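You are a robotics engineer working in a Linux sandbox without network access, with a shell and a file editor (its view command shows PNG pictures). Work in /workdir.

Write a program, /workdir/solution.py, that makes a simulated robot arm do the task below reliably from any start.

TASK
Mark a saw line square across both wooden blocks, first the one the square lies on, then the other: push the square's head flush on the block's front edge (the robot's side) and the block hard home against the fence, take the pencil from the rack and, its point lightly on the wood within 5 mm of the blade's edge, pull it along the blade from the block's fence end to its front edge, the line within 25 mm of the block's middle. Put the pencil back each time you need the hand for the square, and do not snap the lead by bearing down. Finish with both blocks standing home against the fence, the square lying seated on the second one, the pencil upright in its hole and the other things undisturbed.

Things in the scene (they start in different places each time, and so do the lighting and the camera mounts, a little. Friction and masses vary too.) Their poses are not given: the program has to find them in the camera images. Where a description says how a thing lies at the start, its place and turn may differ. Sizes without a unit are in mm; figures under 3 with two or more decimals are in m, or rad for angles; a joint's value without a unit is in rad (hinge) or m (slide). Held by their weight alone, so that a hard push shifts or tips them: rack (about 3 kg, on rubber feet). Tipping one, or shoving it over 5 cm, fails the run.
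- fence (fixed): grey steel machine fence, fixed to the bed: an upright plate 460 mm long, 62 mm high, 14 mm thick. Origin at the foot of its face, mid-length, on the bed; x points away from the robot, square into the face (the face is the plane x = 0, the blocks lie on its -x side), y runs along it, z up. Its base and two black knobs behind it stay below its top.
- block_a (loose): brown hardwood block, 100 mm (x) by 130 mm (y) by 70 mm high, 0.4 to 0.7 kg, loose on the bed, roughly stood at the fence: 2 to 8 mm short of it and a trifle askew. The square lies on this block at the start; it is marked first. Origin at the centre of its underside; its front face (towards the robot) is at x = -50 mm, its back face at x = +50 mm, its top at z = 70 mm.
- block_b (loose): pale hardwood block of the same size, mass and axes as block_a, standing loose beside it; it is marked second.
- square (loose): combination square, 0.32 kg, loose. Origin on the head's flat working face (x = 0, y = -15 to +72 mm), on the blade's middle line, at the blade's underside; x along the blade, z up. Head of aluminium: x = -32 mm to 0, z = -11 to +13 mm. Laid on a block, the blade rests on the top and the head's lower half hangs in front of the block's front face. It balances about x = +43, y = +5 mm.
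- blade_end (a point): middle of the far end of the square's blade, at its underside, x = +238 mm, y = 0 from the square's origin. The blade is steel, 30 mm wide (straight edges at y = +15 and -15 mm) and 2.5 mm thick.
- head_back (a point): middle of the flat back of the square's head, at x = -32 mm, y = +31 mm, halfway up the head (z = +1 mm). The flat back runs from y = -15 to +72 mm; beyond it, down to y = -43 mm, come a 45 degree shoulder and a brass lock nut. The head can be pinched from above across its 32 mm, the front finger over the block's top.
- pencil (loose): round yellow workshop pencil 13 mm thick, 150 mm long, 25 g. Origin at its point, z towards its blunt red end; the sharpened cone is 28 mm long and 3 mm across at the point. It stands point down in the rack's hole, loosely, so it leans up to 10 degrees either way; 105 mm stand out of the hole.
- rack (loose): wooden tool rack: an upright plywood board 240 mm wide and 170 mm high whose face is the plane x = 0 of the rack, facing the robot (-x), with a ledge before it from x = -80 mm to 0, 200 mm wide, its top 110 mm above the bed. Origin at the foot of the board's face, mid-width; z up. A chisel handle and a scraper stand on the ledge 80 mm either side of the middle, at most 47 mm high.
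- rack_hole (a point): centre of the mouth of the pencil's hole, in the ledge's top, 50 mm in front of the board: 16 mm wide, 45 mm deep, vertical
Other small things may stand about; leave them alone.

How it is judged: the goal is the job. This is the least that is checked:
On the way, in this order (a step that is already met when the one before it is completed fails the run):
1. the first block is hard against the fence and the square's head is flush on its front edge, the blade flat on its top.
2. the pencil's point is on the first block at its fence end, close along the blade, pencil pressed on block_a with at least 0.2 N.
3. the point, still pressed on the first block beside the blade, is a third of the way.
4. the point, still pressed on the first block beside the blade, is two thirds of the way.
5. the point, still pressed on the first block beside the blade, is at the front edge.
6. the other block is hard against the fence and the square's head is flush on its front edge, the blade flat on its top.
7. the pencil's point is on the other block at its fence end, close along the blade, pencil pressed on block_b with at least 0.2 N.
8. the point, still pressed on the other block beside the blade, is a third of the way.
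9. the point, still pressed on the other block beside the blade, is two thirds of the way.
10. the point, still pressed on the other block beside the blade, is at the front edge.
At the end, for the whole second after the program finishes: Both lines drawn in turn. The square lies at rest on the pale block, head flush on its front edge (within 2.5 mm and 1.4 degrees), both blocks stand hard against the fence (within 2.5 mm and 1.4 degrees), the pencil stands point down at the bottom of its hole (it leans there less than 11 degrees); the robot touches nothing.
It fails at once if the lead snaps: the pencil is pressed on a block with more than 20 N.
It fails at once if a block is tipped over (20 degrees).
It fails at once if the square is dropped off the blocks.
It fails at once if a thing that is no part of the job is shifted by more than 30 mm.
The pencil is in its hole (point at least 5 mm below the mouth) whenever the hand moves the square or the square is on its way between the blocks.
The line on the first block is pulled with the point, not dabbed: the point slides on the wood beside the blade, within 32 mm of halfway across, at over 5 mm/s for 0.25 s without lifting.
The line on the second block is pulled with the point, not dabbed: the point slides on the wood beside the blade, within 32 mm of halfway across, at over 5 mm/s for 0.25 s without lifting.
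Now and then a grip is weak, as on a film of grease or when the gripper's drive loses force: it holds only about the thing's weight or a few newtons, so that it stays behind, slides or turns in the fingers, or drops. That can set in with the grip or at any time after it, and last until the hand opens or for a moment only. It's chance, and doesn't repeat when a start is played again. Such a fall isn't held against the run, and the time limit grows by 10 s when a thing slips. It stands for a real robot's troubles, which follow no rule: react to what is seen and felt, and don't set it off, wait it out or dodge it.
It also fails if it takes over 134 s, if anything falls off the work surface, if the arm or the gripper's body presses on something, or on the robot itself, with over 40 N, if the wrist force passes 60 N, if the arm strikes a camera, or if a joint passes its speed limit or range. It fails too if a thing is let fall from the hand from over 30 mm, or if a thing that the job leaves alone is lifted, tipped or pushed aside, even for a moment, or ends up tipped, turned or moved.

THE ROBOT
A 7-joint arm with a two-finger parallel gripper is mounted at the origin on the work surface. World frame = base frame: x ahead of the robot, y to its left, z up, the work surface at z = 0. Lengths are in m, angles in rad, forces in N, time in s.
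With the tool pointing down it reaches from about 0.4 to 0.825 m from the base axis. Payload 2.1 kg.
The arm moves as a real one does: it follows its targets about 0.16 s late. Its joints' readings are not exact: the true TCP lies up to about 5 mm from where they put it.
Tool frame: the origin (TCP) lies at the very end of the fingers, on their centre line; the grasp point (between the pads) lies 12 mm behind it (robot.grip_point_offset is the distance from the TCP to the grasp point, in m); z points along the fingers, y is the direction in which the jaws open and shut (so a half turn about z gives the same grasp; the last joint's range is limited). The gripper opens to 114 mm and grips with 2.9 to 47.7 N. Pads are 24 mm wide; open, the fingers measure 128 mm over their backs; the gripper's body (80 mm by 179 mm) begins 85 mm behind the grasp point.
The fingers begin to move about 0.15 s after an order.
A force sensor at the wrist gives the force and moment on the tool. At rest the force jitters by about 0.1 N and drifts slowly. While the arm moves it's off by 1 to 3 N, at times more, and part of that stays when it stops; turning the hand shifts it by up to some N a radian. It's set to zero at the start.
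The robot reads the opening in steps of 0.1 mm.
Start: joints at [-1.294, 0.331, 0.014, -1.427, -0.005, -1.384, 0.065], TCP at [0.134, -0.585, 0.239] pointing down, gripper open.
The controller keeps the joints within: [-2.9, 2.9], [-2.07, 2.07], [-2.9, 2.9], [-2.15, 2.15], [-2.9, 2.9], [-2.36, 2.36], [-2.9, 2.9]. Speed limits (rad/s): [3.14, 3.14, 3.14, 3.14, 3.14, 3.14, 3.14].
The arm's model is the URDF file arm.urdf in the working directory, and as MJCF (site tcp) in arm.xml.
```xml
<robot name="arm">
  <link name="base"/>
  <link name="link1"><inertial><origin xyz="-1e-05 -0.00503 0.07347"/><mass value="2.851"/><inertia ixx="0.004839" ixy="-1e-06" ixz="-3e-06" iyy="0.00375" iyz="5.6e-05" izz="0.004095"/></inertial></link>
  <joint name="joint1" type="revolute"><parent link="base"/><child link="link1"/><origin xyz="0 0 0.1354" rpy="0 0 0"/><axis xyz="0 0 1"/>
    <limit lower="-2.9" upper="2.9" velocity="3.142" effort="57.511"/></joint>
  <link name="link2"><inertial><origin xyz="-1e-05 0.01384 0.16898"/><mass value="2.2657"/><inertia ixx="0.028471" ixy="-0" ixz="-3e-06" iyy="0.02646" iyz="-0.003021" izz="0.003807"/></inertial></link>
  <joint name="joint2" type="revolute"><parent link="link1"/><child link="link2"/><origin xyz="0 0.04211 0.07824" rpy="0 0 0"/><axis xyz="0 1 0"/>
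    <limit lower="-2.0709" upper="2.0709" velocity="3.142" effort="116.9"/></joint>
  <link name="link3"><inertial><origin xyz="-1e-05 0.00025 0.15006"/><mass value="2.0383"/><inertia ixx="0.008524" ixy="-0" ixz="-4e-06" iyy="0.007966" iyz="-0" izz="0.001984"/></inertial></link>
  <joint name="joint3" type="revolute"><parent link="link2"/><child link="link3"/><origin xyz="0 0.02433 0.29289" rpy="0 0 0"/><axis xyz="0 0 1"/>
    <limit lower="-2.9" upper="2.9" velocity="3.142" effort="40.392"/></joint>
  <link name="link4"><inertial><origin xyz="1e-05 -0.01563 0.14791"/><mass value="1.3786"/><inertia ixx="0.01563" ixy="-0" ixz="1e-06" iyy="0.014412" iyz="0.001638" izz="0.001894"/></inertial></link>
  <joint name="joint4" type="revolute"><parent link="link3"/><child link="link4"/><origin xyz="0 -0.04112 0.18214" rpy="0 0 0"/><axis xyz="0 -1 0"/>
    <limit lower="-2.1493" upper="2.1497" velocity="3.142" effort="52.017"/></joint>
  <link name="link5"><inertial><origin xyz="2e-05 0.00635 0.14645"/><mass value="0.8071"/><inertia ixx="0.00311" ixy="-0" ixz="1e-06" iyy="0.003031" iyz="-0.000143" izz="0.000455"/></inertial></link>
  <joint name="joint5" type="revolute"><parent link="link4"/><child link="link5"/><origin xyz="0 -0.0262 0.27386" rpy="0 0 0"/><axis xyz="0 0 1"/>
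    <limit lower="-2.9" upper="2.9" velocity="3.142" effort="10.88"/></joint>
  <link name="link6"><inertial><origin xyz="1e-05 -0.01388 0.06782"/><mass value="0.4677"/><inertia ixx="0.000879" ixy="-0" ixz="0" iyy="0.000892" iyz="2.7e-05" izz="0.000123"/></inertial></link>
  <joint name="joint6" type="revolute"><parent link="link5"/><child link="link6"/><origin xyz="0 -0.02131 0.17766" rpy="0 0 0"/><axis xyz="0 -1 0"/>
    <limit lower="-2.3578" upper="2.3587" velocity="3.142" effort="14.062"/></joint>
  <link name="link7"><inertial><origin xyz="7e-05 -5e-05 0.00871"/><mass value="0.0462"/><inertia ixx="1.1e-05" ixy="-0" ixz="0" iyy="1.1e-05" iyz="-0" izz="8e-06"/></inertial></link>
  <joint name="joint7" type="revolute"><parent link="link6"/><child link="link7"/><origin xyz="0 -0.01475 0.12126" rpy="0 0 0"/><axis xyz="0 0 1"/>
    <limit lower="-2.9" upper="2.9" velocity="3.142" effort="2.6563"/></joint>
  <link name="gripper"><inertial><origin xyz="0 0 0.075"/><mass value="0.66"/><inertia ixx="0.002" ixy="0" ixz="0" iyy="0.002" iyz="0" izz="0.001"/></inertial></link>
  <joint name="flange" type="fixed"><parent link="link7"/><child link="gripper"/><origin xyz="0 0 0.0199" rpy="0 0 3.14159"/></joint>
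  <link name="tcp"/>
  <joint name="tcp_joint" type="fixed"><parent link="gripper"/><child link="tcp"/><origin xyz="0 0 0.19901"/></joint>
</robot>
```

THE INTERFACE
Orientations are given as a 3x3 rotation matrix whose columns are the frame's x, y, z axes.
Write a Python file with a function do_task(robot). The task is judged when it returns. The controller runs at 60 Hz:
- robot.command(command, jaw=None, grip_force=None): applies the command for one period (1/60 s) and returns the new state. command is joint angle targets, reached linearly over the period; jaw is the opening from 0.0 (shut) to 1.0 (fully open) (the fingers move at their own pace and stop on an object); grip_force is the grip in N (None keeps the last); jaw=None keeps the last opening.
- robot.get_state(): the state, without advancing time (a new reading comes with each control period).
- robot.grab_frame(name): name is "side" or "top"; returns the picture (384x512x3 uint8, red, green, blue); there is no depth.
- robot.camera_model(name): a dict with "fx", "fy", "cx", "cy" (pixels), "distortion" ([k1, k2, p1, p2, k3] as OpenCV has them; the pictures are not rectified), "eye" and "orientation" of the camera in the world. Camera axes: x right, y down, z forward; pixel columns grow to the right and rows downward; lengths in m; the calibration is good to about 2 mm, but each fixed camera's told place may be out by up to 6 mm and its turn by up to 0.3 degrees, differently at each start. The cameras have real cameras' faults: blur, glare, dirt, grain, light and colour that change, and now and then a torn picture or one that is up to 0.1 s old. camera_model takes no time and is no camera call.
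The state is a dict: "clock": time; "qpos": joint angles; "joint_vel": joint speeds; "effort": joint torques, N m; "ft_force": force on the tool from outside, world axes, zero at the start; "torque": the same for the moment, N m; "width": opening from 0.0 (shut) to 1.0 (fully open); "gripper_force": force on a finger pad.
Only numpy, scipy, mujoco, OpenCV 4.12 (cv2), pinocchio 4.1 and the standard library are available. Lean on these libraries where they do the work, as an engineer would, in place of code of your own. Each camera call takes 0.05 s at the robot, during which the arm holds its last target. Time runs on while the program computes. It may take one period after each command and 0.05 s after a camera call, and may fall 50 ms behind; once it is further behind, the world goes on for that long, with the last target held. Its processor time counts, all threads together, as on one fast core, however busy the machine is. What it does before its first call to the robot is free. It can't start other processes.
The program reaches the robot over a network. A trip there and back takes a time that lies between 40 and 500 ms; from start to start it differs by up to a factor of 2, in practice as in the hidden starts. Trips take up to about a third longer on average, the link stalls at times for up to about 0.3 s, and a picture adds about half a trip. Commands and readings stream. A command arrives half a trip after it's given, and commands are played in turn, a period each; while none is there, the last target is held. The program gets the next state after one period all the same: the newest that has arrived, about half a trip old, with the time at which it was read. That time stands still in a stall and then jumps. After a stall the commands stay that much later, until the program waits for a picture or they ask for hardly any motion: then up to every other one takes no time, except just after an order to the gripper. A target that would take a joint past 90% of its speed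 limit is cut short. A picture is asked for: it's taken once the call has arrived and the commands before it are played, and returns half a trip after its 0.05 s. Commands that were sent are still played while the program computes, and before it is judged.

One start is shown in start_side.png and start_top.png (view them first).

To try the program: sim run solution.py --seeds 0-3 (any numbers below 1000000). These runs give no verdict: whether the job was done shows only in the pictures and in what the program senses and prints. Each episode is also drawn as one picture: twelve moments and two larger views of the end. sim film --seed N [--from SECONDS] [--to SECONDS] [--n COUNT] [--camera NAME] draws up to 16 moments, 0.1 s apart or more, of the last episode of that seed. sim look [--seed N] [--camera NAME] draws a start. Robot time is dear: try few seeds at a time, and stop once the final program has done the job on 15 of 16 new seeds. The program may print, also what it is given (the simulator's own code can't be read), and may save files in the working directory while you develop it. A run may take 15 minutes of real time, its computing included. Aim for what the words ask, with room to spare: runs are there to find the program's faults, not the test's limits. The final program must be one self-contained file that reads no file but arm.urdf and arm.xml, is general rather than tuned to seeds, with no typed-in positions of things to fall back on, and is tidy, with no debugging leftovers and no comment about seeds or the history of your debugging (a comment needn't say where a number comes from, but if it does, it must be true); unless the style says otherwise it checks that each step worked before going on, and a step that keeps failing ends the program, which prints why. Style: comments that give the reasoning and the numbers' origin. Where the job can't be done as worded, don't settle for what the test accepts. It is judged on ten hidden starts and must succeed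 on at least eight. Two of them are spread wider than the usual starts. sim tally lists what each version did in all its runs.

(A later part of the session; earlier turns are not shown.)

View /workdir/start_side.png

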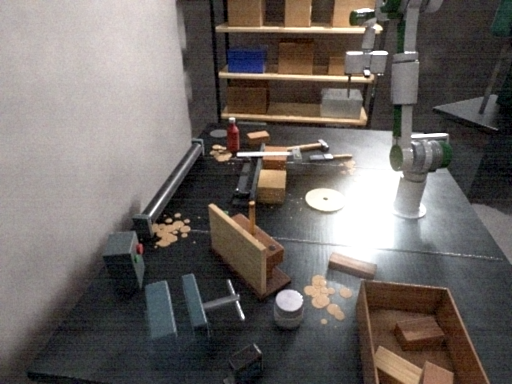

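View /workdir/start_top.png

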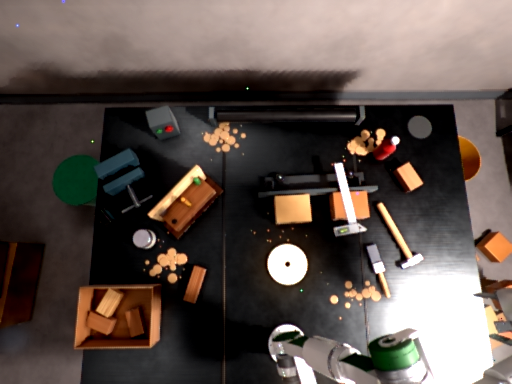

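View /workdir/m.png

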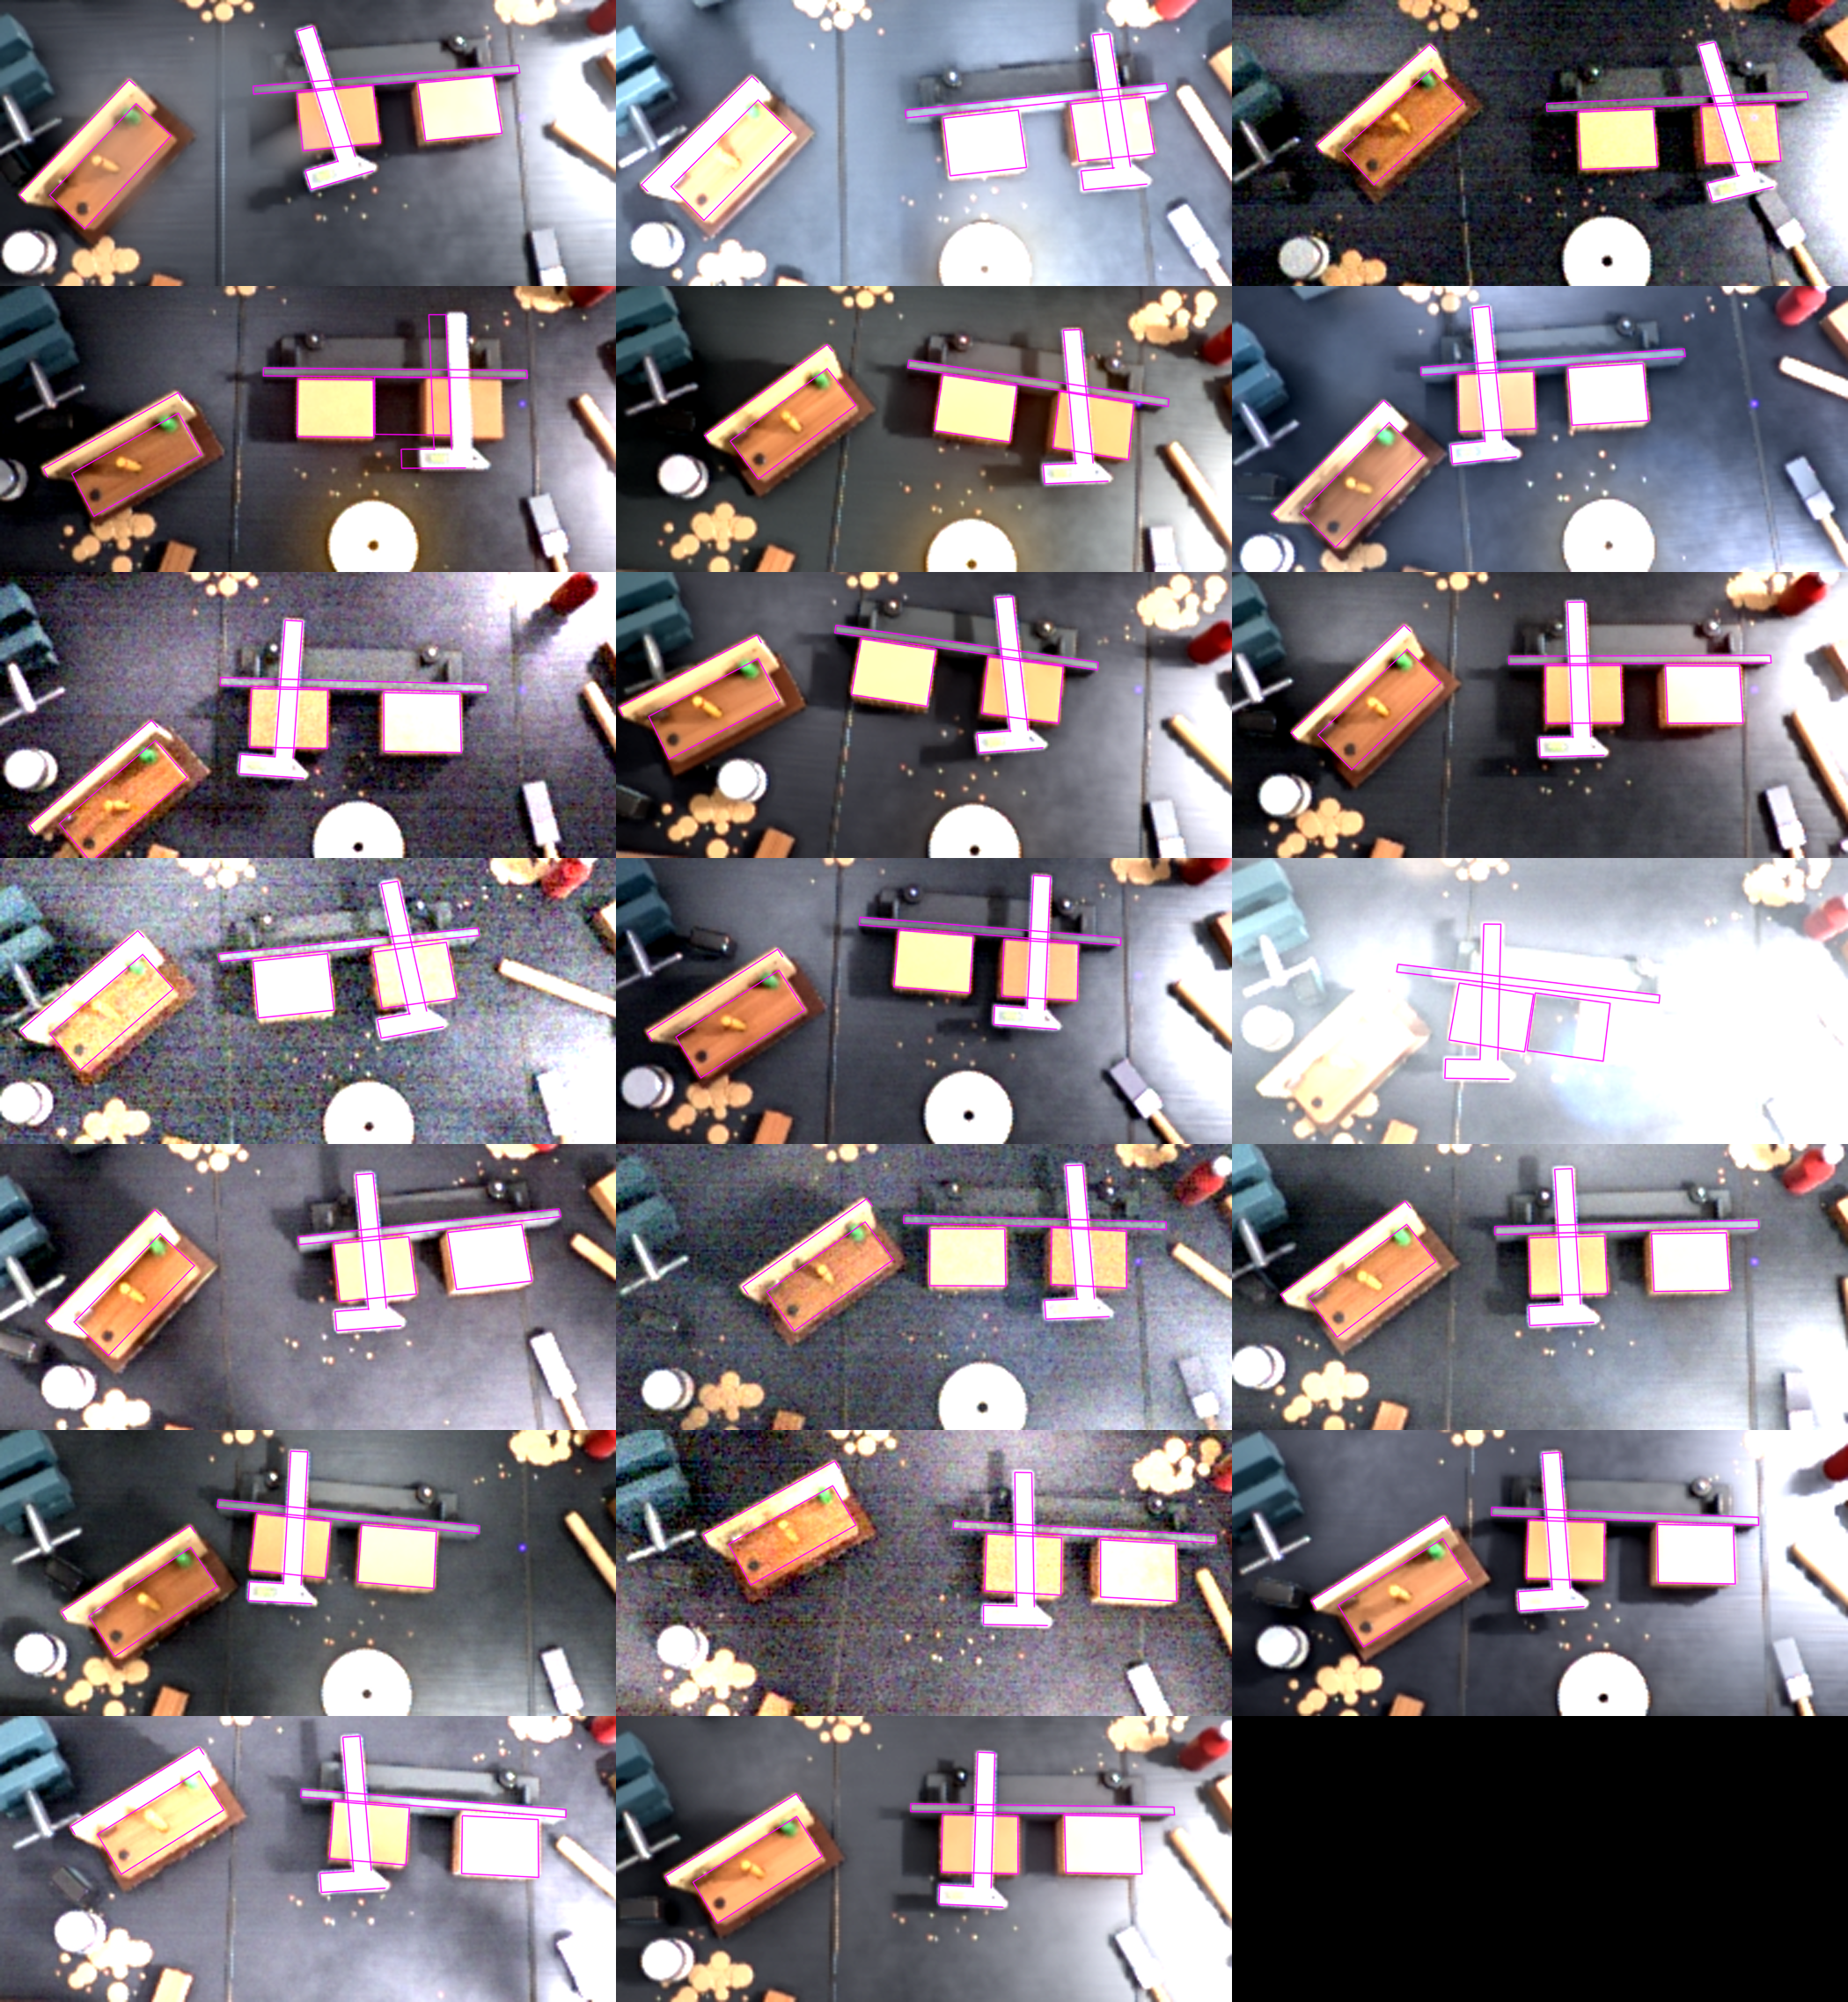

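```bash
cd /workdir; cat > arm0.py <<'E'
import mujoco, pickle
DT=1/60
def down(yaw): return turn('z',yaw)@np.diag([-1.,1,-1])
class Arm:
    def __init__(s,robot):
        s.m=mujoco.MjModel.from_xml_path('arm.xml'); s.d=mujoco.MjData(s.m); s.r=robot
        s.st=robot.get_state(); s.q=np.array(s.st['qpos']); s.p,s.R=s.fk(s.q); s.log=[]; s.jaw=1.; s.gf=20.; s.tag=''
    def fk(s,q):
        s.d.qpos[:]=q; mujoco.mj_kinematics(s.m,s.d); return s.d.site_xpos[0].copy(), s.d.site_xmat[0].reshape(3,3).copy()
    def ik(s,p,R,q):
        q=q.copy(); J=np.zeros((6,7)); fr=[0,1,3,4,5,6]
        for _ in range(30):
            a,B=s.fk(q); e=np.r_[p-a,cv2.Rodrigues(R@B.T)[0].ravel()]
            if abs(e).max()<1e-5: break
            mujoco.mj_comPos(s.m,s.d); mujoco.mj_jacSite(s.m,s.d,J[:3],J[3:],0)
            dq=np.linalg.solve(J[:,fr],e); q[fr]+=dq/max(1,abs(dq).max()/.3)
        return q
    def step(s,p=None,R=None):
        if p is not None:
            s.p=np.array(p); s.R=s.R if R is None else R; s.q=s.ik(s.p,s.R,s.q)
        s.st=st=s.r.command(s.q,s.jaw,s.gf); s.pm=s.fk(st['qpos'])[0]; s.f=np.array(st['ft_force'])
        s.log.append((s.tag,st['clock'],s.p.copy(),s.pm,s.f,np.array(st['torque']),st['width']*114,st['gripper_force'],np.array(st['qpos']),s.q.copy(),np.array(st['effort']),np.array(st['joint_vel'])))
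    def wait(s,t):
        for _ in range(int(t*60)): s.step()
    def move(s,p,R=None,T=1,lin=False):
        p0,R0=s.p.copy(),s.R; R=R0 if R is None else R; w=Rotation.from_matrix(R@R0.T).as_rotvec(); n=int(T*60)
        for i in range(1,n+1):
            u=i/n; u=u if lin else u**3*(10-15*u+6*u*u); s.step(p0+u*(np.array(p)-p0),cv2.Rodrigues(u*w)[0]@R0)
    def jmove(s,p,R,T):
        q0=s.q.copy(); g=q0.copy(); g[0]=np.arctan2(p[1],p[0]); q1=s.ik(np.array(p),R,g); n=int(T*60)
        for i in range(1,n+1):
            u=i/n; u=u**3*(10-15*u+6*u*u); s.q=q0+u*(q1-q0); s.p,s.R=s.fk(s.q); s.step()
    def guard(s,d,v,F,L):
        f0=np.mean([l[4] for l in s.log[-8:]],0); d=np.array(d)
        for i in range(int(L/v*60)):
            s.step(s.p+d*v*DT)
            if -(s.f-f0)@d>F: return True
        return False
E
cat > e1b.py <<'E'
def do_task(robot):
    A=Arm(robot); cam=Camera(robot.camera_model('top'))
    f,b,q,sc=find_work(cam,robot.grab_frame('top').astype(np.float32)); print(f,b,q,A.R.round(2))
    ex=turn('z',f[2])[:,0]; ey=turn('z',f[2])[:,1]; Z=UP
    try:
        A.tag='go'; A.jaw=0.45; A.jmove(place(q,[.07,0,.13]),down(q[2]),2.2); A.wait(1); print(A.q)
        for v in (.005,.015,.04):
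            for nm,d in(('x',ex),('y',ey),('z',Z)):
                A.tag=f'{nm}{v}'; A.move(A.p+d*v*1,T=1,lin=True); A.wait(.7); A.move(A.p-d*v*1,T=1,lin=True); A.wait(.7)
        A.tag='down'; A.move(place(q,[.07,0,.079]),T=1); A.wait(.8)
        A.tag='touch'; print(A.guard(-Z,.005,5,.02)); zc=A.pm[2]; A.wait(1); print(zc,A.pm,A.p,A.f)
        A.tag='up'; A.guard(Z,.002,100,.003); A.wait(1)
        pts=[l for l in A.log if l[0]=='touch']; f0=pts[0][4][2]; zc=[l[3][2] for l in pts if l[4][2]-f0<2.5 and l[1]<pts[-60][1]][-1]; print('zc',zc)
        p=A.p.copy(); p[2]+=zc+.0005-A.pm[2]; A.move(p,T=.4)
        A.tag='pinch'; A.jaw=0; A.gf=40; A.wait(1.5); print(A.st['width']*114,A.st['gripper_force'])
        k=robot.grab_frame('side'); cv2.imwrite('g_side.png',k[...,::-1]); cv2.imwrite('g_top.png',robot.grab_frame('top')[...,::-1])
        A.tag='align'; t=compose(f,(-.112,relative(f,b[0])[1]+.013,0)); p=place(t,[.07,0,A.p[2]]); A.move(p,down(f[2]),1.2); A.wait(.7)
        A.tag='push'; print(A.guard(ex,.008,14,.03)); A.wait(1); print(A.f,A.st['width']*114)
        A.tag='back'; A.guard(-ex,.003,100,.002); A.wait(.6)
        A.tag='open'; A.jaw=.45; A.wait(1); A.move(A.p+.15*Z); A.jmove([.35,.35,.3],down(0),1.5); A.wait(.5)
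        im=robot.grab_frame('top'); f2,b2,q2,sc=find_work(cam,im.astype(np.float32)); U=[1e3,1e3,57.3]
        print([np.round(relative(f,x)*U,2) for x in (f2,*b2,q2,t)])
    finally: pickle.dump(A.log,open('log.pkl','wb'))
E
cat vis.py arm0.py e1b.py > e1.py; sim run e1.py --seeds 0
cat > pl.py <<'E'
import pickle,numpy as np,cv2,sys
def plot(series,tags,t,fn='p.png',W=1900,H=210):
    ims=[]
    for name,Y in series:
        Y=np.array(Y).reshape(len(t),-1); im=np.full((H,W,3),255,np.uint8); lo,hi=Y.min(),Y.max()+1e-9
        X=60+(t-t[0])/(t[-1]-t[0])*(W-70); fy=lambda y:H-10-(y-lo)/(hi-lo)*(H-25)
        st=10**np.floor(np.log10((hi-lo)/2)); st*=(1 if (hi-lo)/st<7 else 2 if (hi-lo)/st<14 else 5)
        for g in np.arange(np.ceil(lo/st),hi/st)*st:
            cv2.line(im,(60,int(fy(g))),(W,int(fy(g))),(225,)*3); cv2.putText(im,f'{g:.4g}',(0,int(fy(g))+4),0,.4,(0,0,0))
        for i in range(len(t)):
            if i==0 or tags[i]!=tags[i-1]: cv2.line(im,(int(X[i]),0),(int(X[i]),H),(190,)*3); cv2.putText(im,f'{tags[i]} {t[i]:.1f}',(int(X[i]),10+(i%3)*10),0,.35,(0,0,0))
        for j in range(Y.shape[1]): cv2.polylines(im,[np.c_[X,fy(Y[:,j])].astype(np.int32)],False,[(0,0,255),(0,160,0),(255,0,0),(0,0,0),(200,0,200),(0,160,200),(160,160,0)][j],1,cv2.LINE_AA)
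        cv2.putText(im,name,(W-150,H-15),0,.6,(0,0,0)); ims.append(im)
    cv2.imwrite(fn,np.vstack(ims))
if __name__=='__main__':
    L=pickle.load(open(sys.argv[1],'rb')); a,b=float(sys.argv[2]),float(sys.argv[3]); L=[l for l in L if a<=l[1]<=b]
    c=lambda i:np.array([l[i] for l in L])
    plot([('pm',(c(3)-c(3)[0])*1e3),('z cmd,meas',np.c_[c(2)[:,2],c(3)[:,2]]*1e3),('cmd-meas',np.clip((c(2)-c(3))*1e3,-6,6)),('F',c(4)),('T',c(5)),('w,gf',np.c_[c(6),c(7)])],[l[0] for l in L],c(1),sys.argv[4] if len(sys.argv)>4 else 'p.png')
E
python pl.py log.pkl 0 36 p.png; python pl.py log.pkl 35 55 p2.png
```

View /workdir/p.png

View /workdir/p2.png

```text
seed 0: ran (59.96 s, 1.56 s of it while the program computed)
  peaks (forces smoothed over 0.04 s; joint_speed as a share of its limit): {'wrist_N': 37.68, 'joint_speed': 0.82}
  printed:
    [ 0.60532291 -0.05830907  0.05589682] [array([0.54586703, 0.02875607, 0.07658537]), array([ 0.55708347, -0.17710533,  0.07030005])] [0.4744161  0.0176055  0.26765354] [[ 0.22 -0.97 -0.  ]
     [-0.97 -0.22  0.01]
     [-0.01 -0.   -1.  ]]
    [ 0.12040837  0.2883705   0.01726293 -1.73779005 -0.00546607 -1.11547863
      3.01330409]
    True
    0.07306738073333902 [0.54207589 0.03603    0.07289093] [0.54192369 0.03611834 0.06875   ] [-1.25533556 -5.05416347 17.14908409]
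    zc 0.0731314193392324
    0.4457988374141271 9.359319167862168
    False
    [-13.65296     -6.37582512  29.57326596] 0.4457988374141271
    [array([ 0.04, -0.01, -0.  ]), array([-54.42,  90.27,   0.94]), array([ -54.7 , -115.84,    0.85]), array([-106.82,   83.84,   12.99]), array([-112.  ,  103.25,    0.  ])]
seed 0 drawn, picture: /workdir/pics/film_21_0.png
1 run
```

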